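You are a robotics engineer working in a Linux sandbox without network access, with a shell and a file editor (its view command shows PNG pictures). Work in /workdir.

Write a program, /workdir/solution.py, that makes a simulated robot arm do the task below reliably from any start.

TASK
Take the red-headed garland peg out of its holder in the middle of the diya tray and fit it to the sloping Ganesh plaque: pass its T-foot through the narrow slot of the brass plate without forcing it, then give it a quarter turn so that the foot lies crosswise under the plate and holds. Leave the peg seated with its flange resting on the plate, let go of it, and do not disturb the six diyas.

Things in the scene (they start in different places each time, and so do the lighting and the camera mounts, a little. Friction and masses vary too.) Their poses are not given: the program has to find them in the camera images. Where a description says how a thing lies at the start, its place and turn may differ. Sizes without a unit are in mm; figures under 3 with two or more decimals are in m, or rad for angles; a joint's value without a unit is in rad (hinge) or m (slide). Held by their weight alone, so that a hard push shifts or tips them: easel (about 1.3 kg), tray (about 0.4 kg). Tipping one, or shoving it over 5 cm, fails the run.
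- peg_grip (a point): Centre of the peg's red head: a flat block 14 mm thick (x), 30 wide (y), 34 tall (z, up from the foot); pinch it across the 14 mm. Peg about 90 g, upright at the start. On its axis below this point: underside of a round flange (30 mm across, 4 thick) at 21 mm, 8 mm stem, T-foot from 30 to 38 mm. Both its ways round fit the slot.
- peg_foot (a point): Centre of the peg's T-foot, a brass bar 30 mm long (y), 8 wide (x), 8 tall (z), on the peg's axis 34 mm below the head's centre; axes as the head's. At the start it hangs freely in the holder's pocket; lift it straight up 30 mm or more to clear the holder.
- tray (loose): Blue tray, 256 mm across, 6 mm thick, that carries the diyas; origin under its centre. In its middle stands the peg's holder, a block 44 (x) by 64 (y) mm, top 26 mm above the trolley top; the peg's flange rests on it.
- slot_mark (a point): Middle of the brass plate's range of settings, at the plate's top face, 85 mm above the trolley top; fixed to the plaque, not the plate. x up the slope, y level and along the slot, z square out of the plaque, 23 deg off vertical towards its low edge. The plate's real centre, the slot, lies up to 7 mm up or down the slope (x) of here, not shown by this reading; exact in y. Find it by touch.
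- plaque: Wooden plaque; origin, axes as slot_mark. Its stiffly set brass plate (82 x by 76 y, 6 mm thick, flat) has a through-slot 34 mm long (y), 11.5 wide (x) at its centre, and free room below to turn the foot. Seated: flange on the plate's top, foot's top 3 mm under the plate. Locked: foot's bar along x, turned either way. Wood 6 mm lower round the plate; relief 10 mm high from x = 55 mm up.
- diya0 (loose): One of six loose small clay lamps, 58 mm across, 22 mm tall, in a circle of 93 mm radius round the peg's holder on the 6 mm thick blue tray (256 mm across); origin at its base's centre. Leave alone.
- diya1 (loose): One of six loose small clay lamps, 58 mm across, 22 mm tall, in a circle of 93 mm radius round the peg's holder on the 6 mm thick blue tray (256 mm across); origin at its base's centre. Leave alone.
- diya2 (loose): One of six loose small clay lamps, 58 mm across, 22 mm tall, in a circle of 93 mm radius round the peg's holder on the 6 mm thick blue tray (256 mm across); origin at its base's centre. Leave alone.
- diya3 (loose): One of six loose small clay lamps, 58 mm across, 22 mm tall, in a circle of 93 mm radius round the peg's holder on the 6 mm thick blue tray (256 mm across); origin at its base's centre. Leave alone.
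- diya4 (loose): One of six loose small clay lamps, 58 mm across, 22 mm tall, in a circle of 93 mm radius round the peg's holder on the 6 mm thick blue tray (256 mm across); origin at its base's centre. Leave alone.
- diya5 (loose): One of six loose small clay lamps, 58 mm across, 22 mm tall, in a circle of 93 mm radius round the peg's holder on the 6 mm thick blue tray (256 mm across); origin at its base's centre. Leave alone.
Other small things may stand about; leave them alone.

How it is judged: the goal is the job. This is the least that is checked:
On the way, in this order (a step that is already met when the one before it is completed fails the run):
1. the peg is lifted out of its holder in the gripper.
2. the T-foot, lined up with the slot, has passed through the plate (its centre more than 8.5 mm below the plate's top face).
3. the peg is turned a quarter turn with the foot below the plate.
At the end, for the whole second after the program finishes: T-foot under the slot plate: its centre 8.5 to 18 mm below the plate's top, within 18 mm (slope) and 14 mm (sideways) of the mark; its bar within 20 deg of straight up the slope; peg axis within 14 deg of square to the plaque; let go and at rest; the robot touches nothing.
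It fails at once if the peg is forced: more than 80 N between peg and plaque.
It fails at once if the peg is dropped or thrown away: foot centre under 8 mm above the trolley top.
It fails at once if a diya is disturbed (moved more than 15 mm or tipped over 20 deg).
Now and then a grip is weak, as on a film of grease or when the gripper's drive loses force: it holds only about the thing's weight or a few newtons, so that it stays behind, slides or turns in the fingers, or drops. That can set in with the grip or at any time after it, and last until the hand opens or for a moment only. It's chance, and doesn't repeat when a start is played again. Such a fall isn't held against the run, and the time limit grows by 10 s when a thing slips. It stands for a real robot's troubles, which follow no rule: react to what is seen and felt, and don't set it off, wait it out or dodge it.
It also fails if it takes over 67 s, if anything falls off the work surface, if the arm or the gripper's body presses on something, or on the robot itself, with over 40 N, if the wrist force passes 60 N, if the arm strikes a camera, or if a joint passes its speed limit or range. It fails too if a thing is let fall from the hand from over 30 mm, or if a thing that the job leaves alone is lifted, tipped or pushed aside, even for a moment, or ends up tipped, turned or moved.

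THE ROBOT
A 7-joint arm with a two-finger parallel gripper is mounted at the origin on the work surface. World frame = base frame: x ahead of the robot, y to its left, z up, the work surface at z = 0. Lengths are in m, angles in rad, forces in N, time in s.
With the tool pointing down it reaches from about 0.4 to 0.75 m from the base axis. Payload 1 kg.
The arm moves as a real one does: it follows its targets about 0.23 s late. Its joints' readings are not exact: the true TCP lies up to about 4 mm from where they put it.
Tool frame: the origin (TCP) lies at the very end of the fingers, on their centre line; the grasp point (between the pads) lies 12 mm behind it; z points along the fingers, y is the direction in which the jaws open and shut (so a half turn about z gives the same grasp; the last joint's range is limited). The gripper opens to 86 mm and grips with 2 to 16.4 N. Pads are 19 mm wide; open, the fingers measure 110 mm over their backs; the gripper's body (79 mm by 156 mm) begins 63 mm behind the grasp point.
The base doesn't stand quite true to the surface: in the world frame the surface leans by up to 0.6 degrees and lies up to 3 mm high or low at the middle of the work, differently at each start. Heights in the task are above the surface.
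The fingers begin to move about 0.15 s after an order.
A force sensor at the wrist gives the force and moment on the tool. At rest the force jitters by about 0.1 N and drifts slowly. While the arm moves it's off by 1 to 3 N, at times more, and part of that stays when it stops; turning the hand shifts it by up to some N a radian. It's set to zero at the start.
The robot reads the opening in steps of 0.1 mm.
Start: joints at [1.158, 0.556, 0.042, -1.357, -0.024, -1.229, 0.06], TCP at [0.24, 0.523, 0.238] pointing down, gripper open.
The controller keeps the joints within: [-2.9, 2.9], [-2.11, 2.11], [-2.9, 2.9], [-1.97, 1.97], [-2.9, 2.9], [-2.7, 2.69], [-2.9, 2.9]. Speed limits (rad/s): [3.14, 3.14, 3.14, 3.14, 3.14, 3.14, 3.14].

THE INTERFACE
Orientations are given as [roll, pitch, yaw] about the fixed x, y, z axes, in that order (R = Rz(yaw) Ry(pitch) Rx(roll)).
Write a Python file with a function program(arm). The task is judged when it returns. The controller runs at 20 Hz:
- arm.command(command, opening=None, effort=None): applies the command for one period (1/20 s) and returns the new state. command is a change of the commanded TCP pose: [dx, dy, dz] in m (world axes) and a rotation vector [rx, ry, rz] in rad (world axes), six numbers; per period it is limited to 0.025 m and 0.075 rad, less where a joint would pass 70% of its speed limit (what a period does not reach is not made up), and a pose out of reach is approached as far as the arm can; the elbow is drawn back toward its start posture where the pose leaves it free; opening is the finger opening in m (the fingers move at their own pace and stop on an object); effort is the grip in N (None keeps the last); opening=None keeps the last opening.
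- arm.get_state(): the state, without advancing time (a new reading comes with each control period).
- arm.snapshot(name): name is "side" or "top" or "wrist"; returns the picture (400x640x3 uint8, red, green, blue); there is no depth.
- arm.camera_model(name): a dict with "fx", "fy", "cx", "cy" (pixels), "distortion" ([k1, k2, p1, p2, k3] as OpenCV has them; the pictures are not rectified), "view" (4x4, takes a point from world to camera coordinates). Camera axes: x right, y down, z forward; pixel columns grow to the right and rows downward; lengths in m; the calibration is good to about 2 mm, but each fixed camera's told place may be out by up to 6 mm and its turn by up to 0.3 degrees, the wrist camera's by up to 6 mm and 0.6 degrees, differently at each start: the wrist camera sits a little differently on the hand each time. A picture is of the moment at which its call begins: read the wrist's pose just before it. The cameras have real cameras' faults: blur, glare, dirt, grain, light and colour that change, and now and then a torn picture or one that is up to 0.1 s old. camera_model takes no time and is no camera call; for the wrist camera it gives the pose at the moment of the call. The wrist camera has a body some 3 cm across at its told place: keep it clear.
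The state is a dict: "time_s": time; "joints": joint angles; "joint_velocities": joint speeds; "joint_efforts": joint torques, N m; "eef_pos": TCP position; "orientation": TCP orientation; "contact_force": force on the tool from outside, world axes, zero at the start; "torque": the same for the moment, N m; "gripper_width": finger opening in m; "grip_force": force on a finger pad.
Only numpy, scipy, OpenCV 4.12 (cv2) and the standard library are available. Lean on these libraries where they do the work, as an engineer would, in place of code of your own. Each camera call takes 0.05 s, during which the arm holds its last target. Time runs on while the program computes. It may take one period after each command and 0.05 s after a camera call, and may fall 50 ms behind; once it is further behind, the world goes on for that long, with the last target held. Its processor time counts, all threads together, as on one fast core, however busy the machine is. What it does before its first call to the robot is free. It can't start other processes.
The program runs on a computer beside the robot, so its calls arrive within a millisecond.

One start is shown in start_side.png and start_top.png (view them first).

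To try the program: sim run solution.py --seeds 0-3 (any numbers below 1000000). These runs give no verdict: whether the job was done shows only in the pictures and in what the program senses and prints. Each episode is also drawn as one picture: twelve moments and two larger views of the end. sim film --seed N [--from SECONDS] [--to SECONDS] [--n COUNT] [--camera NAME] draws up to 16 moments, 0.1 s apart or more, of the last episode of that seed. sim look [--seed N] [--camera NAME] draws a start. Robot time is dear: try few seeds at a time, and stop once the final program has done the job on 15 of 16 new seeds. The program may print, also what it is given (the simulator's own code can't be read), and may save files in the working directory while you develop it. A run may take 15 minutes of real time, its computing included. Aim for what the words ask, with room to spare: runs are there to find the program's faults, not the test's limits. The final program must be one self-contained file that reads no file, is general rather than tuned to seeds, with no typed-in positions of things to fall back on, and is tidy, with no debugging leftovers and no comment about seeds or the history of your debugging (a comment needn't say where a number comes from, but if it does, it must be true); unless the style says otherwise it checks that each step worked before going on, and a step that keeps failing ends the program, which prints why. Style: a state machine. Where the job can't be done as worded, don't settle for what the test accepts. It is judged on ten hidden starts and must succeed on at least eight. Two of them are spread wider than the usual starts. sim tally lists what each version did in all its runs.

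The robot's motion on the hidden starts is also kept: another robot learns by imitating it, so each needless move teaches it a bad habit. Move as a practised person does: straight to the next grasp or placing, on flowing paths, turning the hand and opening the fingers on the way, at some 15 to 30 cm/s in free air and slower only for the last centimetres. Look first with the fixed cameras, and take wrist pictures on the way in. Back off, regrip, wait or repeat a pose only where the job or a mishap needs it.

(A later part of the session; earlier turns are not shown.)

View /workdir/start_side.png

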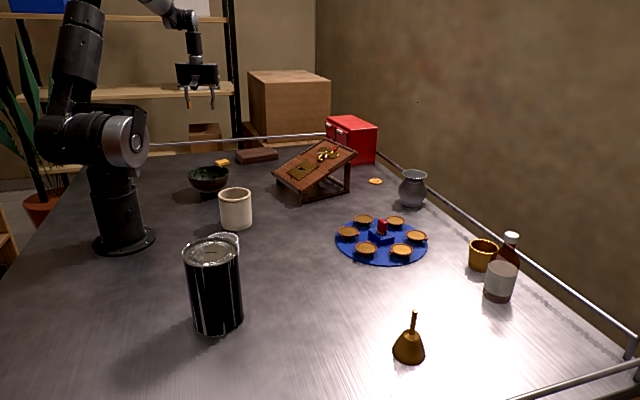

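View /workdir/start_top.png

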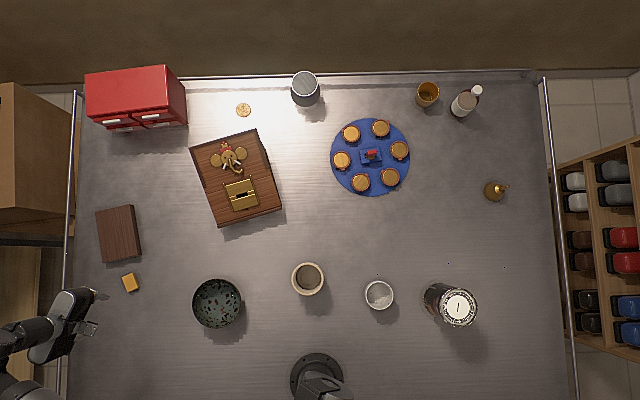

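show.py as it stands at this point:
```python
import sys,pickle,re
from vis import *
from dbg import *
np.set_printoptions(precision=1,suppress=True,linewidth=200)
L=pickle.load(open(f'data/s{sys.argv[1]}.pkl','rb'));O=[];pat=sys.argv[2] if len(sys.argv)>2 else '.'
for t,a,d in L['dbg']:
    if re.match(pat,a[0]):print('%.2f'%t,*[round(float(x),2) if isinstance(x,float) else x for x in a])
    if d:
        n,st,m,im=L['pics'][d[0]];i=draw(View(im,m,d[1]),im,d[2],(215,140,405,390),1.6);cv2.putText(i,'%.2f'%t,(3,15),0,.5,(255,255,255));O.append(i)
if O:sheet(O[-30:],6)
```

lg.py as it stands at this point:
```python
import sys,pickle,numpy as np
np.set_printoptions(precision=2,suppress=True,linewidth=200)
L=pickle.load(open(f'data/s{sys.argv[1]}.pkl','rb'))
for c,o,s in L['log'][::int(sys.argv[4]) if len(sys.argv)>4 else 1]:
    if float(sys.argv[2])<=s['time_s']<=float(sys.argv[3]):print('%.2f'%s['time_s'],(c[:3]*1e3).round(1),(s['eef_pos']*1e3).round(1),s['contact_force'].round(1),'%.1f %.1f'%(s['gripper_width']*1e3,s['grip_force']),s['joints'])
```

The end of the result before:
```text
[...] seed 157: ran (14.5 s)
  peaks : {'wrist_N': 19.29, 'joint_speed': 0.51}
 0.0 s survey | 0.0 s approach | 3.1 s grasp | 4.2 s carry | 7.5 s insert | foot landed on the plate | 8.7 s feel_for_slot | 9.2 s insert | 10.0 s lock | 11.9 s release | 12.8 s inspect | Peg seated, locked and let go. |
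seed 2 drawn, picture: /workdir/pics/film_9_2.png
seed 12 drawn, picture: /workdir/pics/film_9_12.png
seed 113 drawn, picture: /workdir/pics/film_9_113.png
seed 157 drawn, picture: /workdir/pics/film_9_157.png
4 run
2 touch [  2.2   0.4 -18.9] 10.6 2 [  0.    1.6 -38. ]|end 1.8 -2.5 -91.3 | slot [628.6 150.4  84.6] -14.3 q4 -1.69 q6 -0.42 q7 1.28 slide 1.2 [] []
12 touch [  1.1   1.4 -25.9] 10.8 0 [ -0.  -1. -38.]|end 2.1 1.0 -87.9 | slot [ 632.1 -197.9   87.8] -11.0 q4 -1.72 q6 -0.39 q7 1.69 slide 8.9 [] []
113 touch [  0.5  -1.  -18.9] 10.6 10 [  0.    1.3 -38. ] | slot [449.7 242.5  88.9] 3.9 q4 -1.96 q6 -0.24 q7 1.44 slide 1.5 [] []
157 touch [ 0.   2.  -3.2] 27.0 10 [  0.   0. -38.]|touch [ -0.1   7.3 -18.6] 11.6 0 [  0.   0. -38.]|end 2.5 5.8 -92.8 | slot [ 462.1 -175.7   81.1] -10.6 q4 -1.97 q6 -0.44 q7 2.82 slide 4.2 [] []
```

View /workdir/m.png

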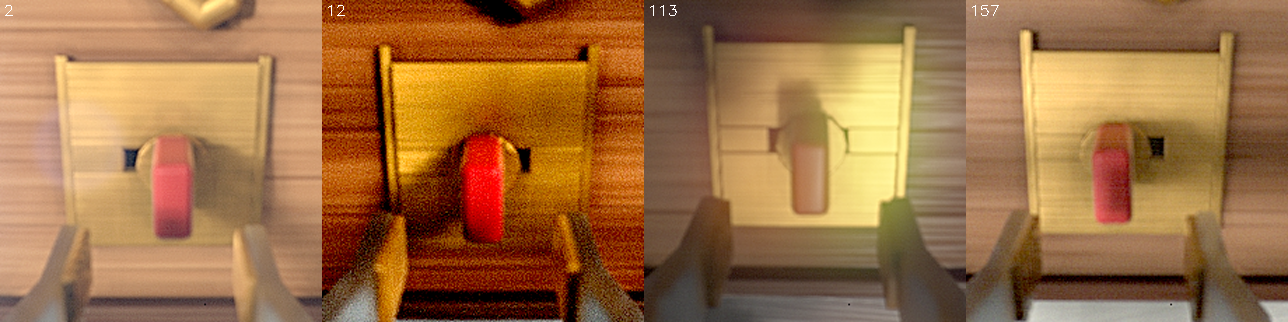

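```bash
cd /workdir; python3 show.py 12 'held|foot'; cp m.png m0.png; python3 show.py 157 'slot|foot|ins|feel|turn' | awk 'NR<18||NR%2==0'; python3 lg.py 157 5.5 13 5;python3 lg.py 113 7 12 6; python3 show.py 2 'ins|turn' | awk 'NR>20&&NR<40||NR%4==0'; python3 show.py 113 'ins|slot' | head -24
```

View /workdir/m0.png

View /workdir/pics/film_9_157.png

```text
4.30 held [-0.1  0.  -8.4] [ 1.  -0.3  0.2 -1.4 -1.8 -0.1]
4.85 held [-0.   0.1 -8.7] 0.5 0.35
5.15 held [ 0.3 -0.3 -8.1] 0.44 1.5
5.45 held [-0.  -0.9 -2.2] 0.39 8.53
5.60 held [ 0.1 -0.5 -2. ] 0.39 8.86
5.75 held [-0.3 -0.8 -4. ] 0.39 3.41
6.05 held [ 0.4 -1.  -1.3] 0.56 1.92
6.35 held [-0.1 -0.3 -4.6] 0.44 3.75
6.55 held [ 0.7 -0.3 -8.8] 0.61 7.6
6.55 foot None
6.70 held [ 0.1 -0.4 -6.8] 0.67 6.36
6.70 foot None
6.85 held [-0.1 -0.4 -1.3] 0.39 6.77
6.85 foot None
7.00 held [-0.3 -0.8 -2.9] 0.39 2.61
7.00 foot None
7.15 held [-0.1 -0.9 -4.2] 0.44 3.79
7.15 foot -1.0
7.30 held [ 0.4 -0.2 -8.4] 0.44 8.28
7.30 foot -1.14
7.45 held [-0.1 -0.8 -1.5] 0.39 0.98
7.45 foot None
7.60 held [ 0.2 -0.8 -0.2] 0.44 2.22
7.60 foot -0.83
6.40 slot [ 460.6 -175.1   83. ] -10.24 0.58 tcp [ 29.2  53.2 106. ]
6.40 foot None
6.55 slot [ 460.9 -176.1   80.6] -10.3 0.62 tcp [ 24.3  29.9 105.3]
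6.55 foot None
6.70 slot [ 461.3 -175.5   80.8] -10.3 0.65 tcp [17.2 16.7 94.9]
6.70 foot None
6.85 slot [ 461.5 -175.7   80.9] -10.49 0.69 tcp [12.8 12.5 81.5]
6.85 foot None
7.00 slot [ 461.7 -175.8   81. ] -10.58 0.65 tcp [10.2 12.  69.3]
7.00 foot None
7.15 slot [ 461.8 -175.8   81.1] -10.54 0.69 tcp [ 9.1  7.1 60.6]
7.15 foot None
7.30 slot [ 461.9 -175.9   81.3] -10.45 0.65 tcp [ 4.5  7.5 49.8]
7.30 foot None
7.45 slot [ 462.1 -175.7   81.1] -10.6 0.65 tcp [ 1.9  5.8 43. ]
7.45 foot None
7.55 ins 3.9 [0.9 5.4 8. ] [-0.1 -0.4  0.2]
7.60 ins 2.8 [0.6 5.2 7. ] [-0.4 -0.5  0. ]
7.70 ins 2.8 [0.6 5.  5.2] [-0.6 -0.3 -0.1]
7.80 ins 2.8 [0.3 4.7 3.9] [ 0.1  0.1 -0.1]
7.90 ins 2.8 [0.4 4.3 3.4] [ 0.1  0.2 -0.1]
8.00 ins 2.8 [0.4 3.9 3.2] [0.2 0.2 0.1]
8.10 ins 2.8 [0.4 3.6 3. ] [-0.1  0.1 -0.2]
8.20 ins 0.6 [0.4 3.3 2.9] [ 0.2 -0.   0.1]
8.30 ins -1.6 [-0.2  2.9  2.3] [-0.1 -0.1 -0. ]
8.40 ins -3.8 [-0.2  2.8  0.6] [-0.1  0.   0.2]
8.50 ins -6.0 [-0.4  2.7 -1.3] [-0.3  0.2  3.9]
8.75 feel -5.4 [0. 0. 0.] [-0.2  2.1 -4.4] [ 0.5 -1.   0.5]
8.85 feel -5.9 [0.1 0.2 0. ] [-0.8  2.1 -4.6] [-0.4 -1.1 -0.1]
8.95 feel -6.49 [-0.   0.5  0. ] [-0.3  2.1 -4.6] [-0.2 -0.9  0.4]
9.05 feel -7.0 [-0.5  0.5  0. ] [-0.2  2.1 -4.9] [-0.3 -1.   0.4]
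9.15 feel -7.49 [-0.9  0.1  0. ] [-0.4  2.1 -5.8] [-0.2 -1.4  0.8]
9.25 ins -8.79 [-0.5  2.1 -6.9] [ 0.1 -1.8  1.2]
9.35 ins -10.99 [-0.7  2.1 -7.7] [ 0.5 -2.5  1. ]
9.45 ins -13.19 [-1.   2.2 -8.8] [ 0.2 -3.1  1.1]
9.55 ins -15.39 [-1.4  2.4 -9.9] [-0.1 -3.3  1. ]
9.65 ins -17.59 [ -1.3   4.  -12.4] [-0.3 -2.9  0.5]
9.75 ins -19.79 [ -1.3   5.5 -14.9] [ 0.4 -2.7  0.5]
9.85 ins -21.99 [ -1.4   9.5 -17.8] [-0.   0.4 -0.2]
9.95 ins -24.19 [ -1.    7.7 -18.2] [-0.9  2.8 17.2]
10.10 turn -17.17 [  1.2   6.6 -19.1] [ 1.5  2.9 19.8] 13.91
10.20 turn -16.62 [  1.2   6.5 -19.1] [ 1.8  2.1 18.5] 13.91
10.30 turn -16.62 [  0.4   6.4 -19. ] [ 1.9  0.9 10.1] 13.91
10.40 turn -16.69 [  0.5   6.6 -18.6] [ 2.  -0.4  0.1] 13.91
10.50 turn -16.81 [  0.5   6.5 -18.3] [ 2.3 -0.   0.5] 13.91
10.60 turn -16.98 [  0.6   6.3 -18.3] [ 1.7 -0.1 -0.5] 13.91
10.70 turn -17.16 [  0.6   6.  -18.3] [ 2.  -0.7 -0.3] 13.91
10.80 turn -17.3 [  0.7   6.1 -18.5] [ 3.1 -1.   0.1] 13.91
10.90 turn -17.41 [  0.8   6.1 -18.7] [ 1.7 -0.6  0.8] 13.91
11.00 turn -17.5 [  0.9   6.  -18.9] [ 2.5 -2.2  0.5] 13.91
11.10 turn -17.55 [  0.9   5.4 -18.9] [ 3.3 -0.8  1.1] 13.91
11.20 turn -17.57 [  1.    5.1 -18.9] [ 2.6 -0.8  1.6] 13.91
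11.30 turn -17.46 [  1.1   4.8 -18.8] [ 2.3 -0.8  3.8] 13.91
11.40 turn -17.33 [  1.1   4.5 -18.8] [ 2.1 -1.1  3.6] 13.91
11.50 turn -17.19 [  1.2   4.4 -18.8] [ 1.6 -1.3  3.8] 13.91
11.60 turn -17.08 [  1.2   4.5 -18.8] [ 2.3 -1.6  2.8] 13.91
11.70 turn -16.98 [  1.2   4.6 -18.7] [ 2.3 -0.8  3.2] 13.91
11.80 turn -16.87 [  1.2   4.7 -18.7] [ 1.9 -1.5  3.5] 13.91
11.90 turn -16.86 [  1.2   5.2 -18.7] [ 2.3 -1.6  1.4] 13.91
5.60 [ -7.2 -11.9   1.2] [551.5  44.5 181.1] [0.3 1.8 0.3] 13.9 16.3 [ 0.18  0.51 -0.06 -1.65  0.01 -0.83 -1.56]
5.90 [ -7.  -12.1   0.3] [512.  -22.7 190.4] [ 0.5  1.1 -0.2] 13.9 16.3 [ 0.14  0.39 -0.16 -1.86  0.07 -0.63 -1.59]
6.20 [ -4.9 -10.   -2. ] [472.7 -88.7 194.4] [ 0.9 -0.4  0.7] 13.9 16.3 [ 0.18  0.36 -0.41 -1.95  0.34 -0.51 -1.89]
6.60 [ 0.9 -0.3 -6. ] [ 444.7 -152.2  180.1] [ 0.6  1.  -0.3] 13.9 16.3 [ 0.13  0.44 -0.61 -1.96  0.74 -0.51 -2.39]
6.95 [ 1.4 -0.5 -4.3] [ 446.5 -160.8  148.8] [ 0.6  0.2 -0.7] 13.9 16.3 [ 0.09  0.53 -0.63 -1.96  0.95 -0.51 -2.63]
7.35 [ 0.4 -0.3 -1.2] [ 448.3 -166.9  123.7] [ 1.   0.4 -0.3] 13.9 16.3 [ 0.05  0.58 -0.61 -1.96  1.04 -0.49 -2.71]
7.65 [-0.1 -0.2  0. ] [ 449.5 -168.3  114.9] [0.1 0.1 0.4] 13.9 16.3 [ 0.03  0.6  -0.59 -1.96  1.06 -0.47 -2.73]
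7.90 [-0.1 -0.2 -0. ] [ 450.1 -169.3  112.2] [ 0.4  0.2 -0.2] 13.9 16.3 [ 0.02  0.6  -0.59 -1.96  1.07 -0.47 -2.74]
8.15 [ 0.4 -0.2 -1. ] [ 450.1 -170.2  111.9] [ 0.5  0.2 -0.2] 13.9 16.3 [ 0.02  0.6  -0.59 -1.96  1.07 -0.47 -2.74]
8.40 [ 0.4 -0.1 -1. ] [ 450.4 -170.8  109.5] [ 0.3  0.3 -0. ] 13.9 16.3 [ 0.01  0.61 -0.58 -1.97  1.08 -0.47 -2.75]
8.75 [ 1.2 -0.2 -2.9] [ 452.2 -171.9  104.9] [ 0.6 -0.8  0.5] 13.9 16.3 [ 0.    0.61 -0.57 -1.97  1.09 -0.46 -2.76]
9.00 [-0.1  0.1 -0.3] [ 452.2 -171.9  104.7] [-0.2 -0.6  0. ] 13.9 16.3 [ 0.    0.62 -0.57 -1.97  1.09 -0.46 -2.77]
9.25 [ 1.4  2.1 -0.8] [ 452.8 -171.9  102.5] [-0.2 -1.4  1. ] 13.9 16.3 [ 0.    0.62 -0.57 -1.97  1.11 -0.46 -2.78]
9.50 [ 0.4 -0.1 -1. ] [ 453.2 -171.9  100. ] [-0.3 -3.4  0.7] 13.9 16.3 [ 0.    0.63 -0.57 -1.96  1.12 -0.45 -2.79]
9.75 [ 0.4 -0.1 -1. ] [ 455.9 -169.1   94.8] [ 0.1 -2.5  0.4] 13.9 16.3 [-0.01  0.63 -0.55 -1.97  1.13 -0.45 -2.8 ]
10.00 [-2.1  0.4  5. ] [ 458.6 -168.    91.8] [-6.5  4.6 18.7] 13.9 16.3 [-0.02  0.64 -0.53 -1.96  1.14 -0.44 -2.81]
10.25 [-0.  0. -0.] [ 459.5 -169.    91.8] [-1.5  1.6  9.9] 13.9 16.3 [-0.02  0.64 -0.53 -1.96  1.14 -0.44 -2.8 ]
10.50 [ 0.  -0.  -0.1] [ 458.9 -168.7   92.3] [2.4 0.3 0.8] 13.9 16.3 [-0.    0.65 -0.56 -1.96  1.16 -0.45 -2.7 ]
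10.75 [ 0.  -0.  -0.1] [ 458.8 -169.2   92.2] [ 3.1 -1.3  1.1] 13.9 16.3 [ 0.02  0.67 -0.6  -1.95  1.21 -0.48 -2.49]
11.00 [ 0.  -0.  -0.1] [ 459.1 -169.3   91.8] [ 1.6 -1.8  2.2] 13.9 16.3 [ 0.05  0.69 -0.65 -1.95  1.27 -0.51 -2.22]
11.25 [-0.  0.  0.] [ 458.9 -170.2   91.9] [ 1.  -0.7  4.3] 13.9 16.3 [ 0.07  0.72 -0.7  -1.94  1.32 -0.54 -1.92]
11.50 [-0.   0.   0.1] [ 458.8 -170.6   91.9] [ 0.4 -0.9  3.9] 13.9 16.3 [ 0.1   0.74 -0.75 -1.94  1.36 -0.57 -1.65]
11.75 [-0.  0.  0.] [ 458.9 -170.3   92. ] [ 0.5 -1.3  3.8] 13.9 16.3 [ 0.11  0.76 -0.77 -1.94  1.38 -0.59 -1.48]
12.00 [0. 0. 0.] [ 458.9 -169.1   92.4] [ 3.2 -1.2  0.5] 13.9 16.3 [ 0.12  0.76 -0.78 -1.94  1.38 -0.6  -1.42]
12.25 [-0.9  0.2  2.3] [ 456.4 -169.2   92.6] [-1.5  0.3  0.2] 40.3 0.0 [ 0.12  0.76 -0.79 -1.94  1.38 -0.6  -1.41]
12.50 [-2.5  0.5  5.9] [ 453.  -169.2   98.1] [-0.7  0.1 -0.2] 43.9 0.0 [ 0.14  0.76 -0.81 -1.94  1.36 -0.61 -1.39]
12.75 [-1.4  0.3  3.5] [ 445.1 -167.8  125.8] [-0.4 -0.1  0. ] 44.0 0.0 [ 0.19  0.72 -0.87 -1.94  1.29 -0.64 -1.33]
7.00 [-7.3 12.  -0.2] [525.2  91.3 193.2] [-1.9 -0.9 -0.7] 13.9 16.4 [ 0.32  0.39 -0.08 -1.86 -0.07 -0.59 -1.25]
7.40 [-4.3  8.9 -2.8] [470.6 184.8 192.6] [-0.2  0.5 -1.4] 13.9 16.4 [ 0.8   0.4  -0.36 -1.95 -0.03 -0.45 -1.12]
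7.85 [ 0.1  0.2 -3.9] [434.6 239.9 165.6] [-0.9  0.2 -0.8] 13.9 16.4 [ 1.08  0.51 -0.53 -1.95  0.12 -0.39 -1.1 ]
8.30 [ 0.5 -0.  -1.3] [432.4 243.  134.5] [-0.8  0.8 -1.1] 13.9 16.4 [ 1.1   0.6  -0.56 -1.96  0.27 -0.32 -1.21]
8.70 [ 0.3  0.2 -1. ] [436.9 237.7 122.7] [-0.5  0.1 -0.8] 13.9 16.4 [ 1.08  0.62 -0.55 -1.96  0.29 -0.3  -1.23]
9.00 [-0.   0.1 -0. ] [437.6 238.1 119.2] [-0.5  0.1 -0.6] 13.9 16.4 [ 1.08  0.63 -0.54 -1.96  0.29 -0.29 -1.23]
9.30 [ 0.4  0.  -1. ] [437.6 238.5 118.8] [-0.3  0.  -0.7] 13.9 16.4 [ 1.08  0.63 -0.54 -1.96  0.29 -0.29 -1.23]
9.60 [ 0.4  0.  -1. ] [439.  239.3 114.8] [-0.6  0.6 -1.1] 13.9 16.4 [ 1.07  0.64 -0.53 -1.96  0.3  -0.28 -1.23]
9.90 [ 0.4  0.  -1. ] [441.5 239.4 108.8] [-0.4  0.7 -0.9] 13.9 16.4 [ 1.06  0.65 -0.52 -1.96  0.3  -0.27 -1.24]
10.20 [ 0.4  0.  -1. ] [444.1 239.6 102.8] [-0.6 -0.1 -0.7] 13.9 16.4 [ 1.04  0.66 -0.51 -1.96  0.31 -0.26 -1.25]
10.50 [-0.3 -0.   0.8] [447.2 239.9  98.9] [-6.  -0.5 11.9] 13.9 16.4 [ 1.03  0.67 -0.5  -1.96  0.31 -0.25 -1.25]
10.80 [-0.1  0.  -0. ] [445.2 240.   97.9] [ 1.6  0.4 -0.1] 13.9 16.4 [ 1.03  0.67 -0.5  -1.96  0.33 -0.25 -1.23]
11.10 [-0.   0.  -0.1] [445.1 238.3  98.8] [ 1.9  1.1 -0.1] 13.9 16.4 [ 1.06  0.69 -0.55 -1.95  0.43 -0.27 -1.09]
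11.40 [-0.   0.1 -0.1] [445.5 238.   98.3] [ 2.4 -1.4  1.2] 13.9 16.4 [ 1.09  0.72 -0.61 -1.92  0.58 -0.3  -0.86]
11.70 [-0.   0.1  0. ] [445.8 237.5  98.2] [ 1.1 -1.2  3.4] 13.9 16.4 [ 1.13  0.76 -0.69 -1.89  0.73 -0.34 -0.6 ]
12.00 [-0.1  0.   0.1] [445.9 237.6  98.3] [ 1.5 -0.3  3.9] 13.9 16.4 [ 1.16  0.8  -0.76 -1.87  0.85 -0.39 -0.36]
8.75 ins 0.6 [-0.8 -0.5  5.9] [-0.2  0.1 -0.1]
8.95 ins -1.6 [-2.2 -2.   1.3] [-0.5  0.  -0.2]
9.15 ins -6.0 [-0.8 -1.1 -1.1] [ 0.3 -0.3 -0.2]
9.35 ins -10.4 [-0.4 -0.5 -5.1] [0.2 0.4 0.2]
9.55 ins -14.8 [ 0.  -0.5 -9.4] [-0.1  0.1 -0.1]
9.60 ins -15.9 [  0.1  -0.5 -10.5] [ 0.1 -0.5 -0.1]
9.65 ins -17.0 [  0.1  -0.4 -11.5] [ 0.3 -0.3  0.2]
9.70 ins -18.1 [  0.1  -0.4 -12.6] [ 0.4 -0.2  0.2]
9.75 ins -19.2 [  0.1  -0.4 -13.7] [ 0.2 -0.1  0.1]
9.80 ins -20.3 [  0.2  -0.4 -14.8] [ 0.1 -0.2  0.1]
9.85 ins -21.4 [  0.2  -0.4 -15.9] [-0.2  0.1  0.1]
9.90 ins -22.5 [  0.2  -0.4 -17. ] [-0.2 -0.1  0.2]
9.95 ins -23.6 [  0.2  -0.4 -18.1] [-0.3 -0.1 -0. ]
10.00 ins -24.7 [  0.9   0.1 -18.3] [-0.   0.9  6.9]
10.05 ins -25.8 [  1.2   0.2 -18.5] [-1.1 -0.8 11.2]
10.15 turn -18.48 [  3.5   0.6 -19.4] [-1.1 -0.9 12.4] 13.91
10.20 turn -18.08 [  3.9   0.7 -19.5] [ 0.  -0.6 11.9] 13.91
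10.25 turn -17.81 [  3.9   0.6 -19.5] [ 0.3 -0.2  8.7] 13.91
10.30 turn -17.57 [  3.8   0.6 -19.5] [ 0.6 -0.2  8.1] 13.91
10.35 turn -17.38 [  3.7   0.2 -19.5] [0.5 0.9 6.7] 13.91
10.40 turn -17.25 [  3.   -1.  -19.5] [0.3 1.  5.3] 13.91
10.45 turn -17.22 [  1.4  -3.  -19.5] [-0.1  0.6  2.7] 13.91
10.50 turn -17.3 [  0.8  -4.1 -18.9] [-0.4 -0.   0.1] 13.91
10.55 turn -17.37 [  1.5  -3.6 -17.7] [-0.1 -0.3  0.1] 13.91
10.60 turn -17.46 [  2.1  -2.7 -17.1] [-0.1  0.3 -0.1] 13.91
10.80 turn -17.82 [  1.4  -2.9 -17.2] [ 0.   0.6 -0.4] 13.91
11.00 turn -18.03 [  1.1  -2.7 -17.7] [ 0.3 -0.4  0.4] 13.91
11.20 turn -18.27 [  0.9  -2.6 -18. ] [-0.7  0.2  0.1] 13.91
11.40 turn -18.53 [  0.8  -2.4 -18.3] [-1.2 -0.7 -0.2] 13.91
11.60 turn -18.79 [  0.7  -2.2 -18.6] [ 0.1 -0.2  0.5] 13.91
11.80 turn -19.09 [  0.7  -2.  -19. ] [0.1 0.3 0.3] 13.91
12.00 turn -19.3 [  0.7  -2.1 -19.1] [ 0.2 -0.3  1. ] 13.91
7.50 slot [449.6 242.6  86.2] 4.35 0.69 tcp [ 51.8 -49.1  92.1]
7.65 slot [449.8 242.4  86.8] 4.2 0.54 tcp [ 40.1 -24.4  90.4]
7.80 slot [450.1 242.1  86.8] 4.1 0.69 tcp [24.1 -7.4 84.4]
7.95 slot [450.  242.3  88. ] 4.24 0.85 tcp [12.8  0.6 73.9]
8.10 slot [449.9 242.4  88.5] 4.23 0.77 tcp [ 7.7  3.1 63.8]
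8.25 slot [449.8 242.5  88.9] 4.0 0.85 tcp [ 4.7  2.6 54.4]
8.40 slot [449.7 242.4  88.8] 3.93 0.77 tcp [ 2.   0.4 46.4]
8.55 slot [449.7 242.5  88.9] 3.89 0.88 tcp [ 2.1 -3.5 41.2]
8.65 ins 3.9 [ 1.5 -2.8  7.8] [ 0.2 -0.   0.2]
8.70 ins 2.8 [ 1.1 -2.6  6.8] [-0.2 -0.4 -0.1]
8.75 ins 2.8 [ 1.  -2.6  5.9] [-0.2 -0.5 -0.1]
8.80 ins 2.8 [ 1.  -2.6  5.1] [-0.5 -0.6 -0.6]
8.85 ins 2.8 [ 0.7 -2.6  4.3] [-0.3 -0.1 -0.4]
8.90 ins 2.8 [ 0.5 -2.5  3.8] [-0.4  0.1 -0.4]
8.95 ins 2.8 [ 0.4 -2.3  3.5] [0.3 0.4 0.1]
9.00 ins 2.8 [ 0.4 -2.1  3.3] [0.2 0.1 0.3]
9.05 ins 2.8 [ 0.3 -2.   3.2] [-0.3 -0.   0.1]
9.10 ins 2.8 [ 0.3 -1.9  3.1] [0.1 0.3 0.1]
9.15 ins 2.8 [ 0.3 -1.8  3. ] [-0.   0.2 -0. ]
9.20 ins 2.8 [ 0.3 -1.8  3. ] [0.2 0.1 0.1]
9.25 ins 1.7 [ 0.2 -1.8  2.9] [ 0.2  0.1 -0. ]
9.30 ins 0.6 [ 0.2 -1.8  2.9] [ 0.3 -0.2  0.1]
9.35 ins -0.5 [ 0.3 -1.5  2.7] [-0.1  0.1  0.2]
9.40 ins -1.6 [ 0.1 -1.1  2.2] [-0.2  0.3  0.1]
```

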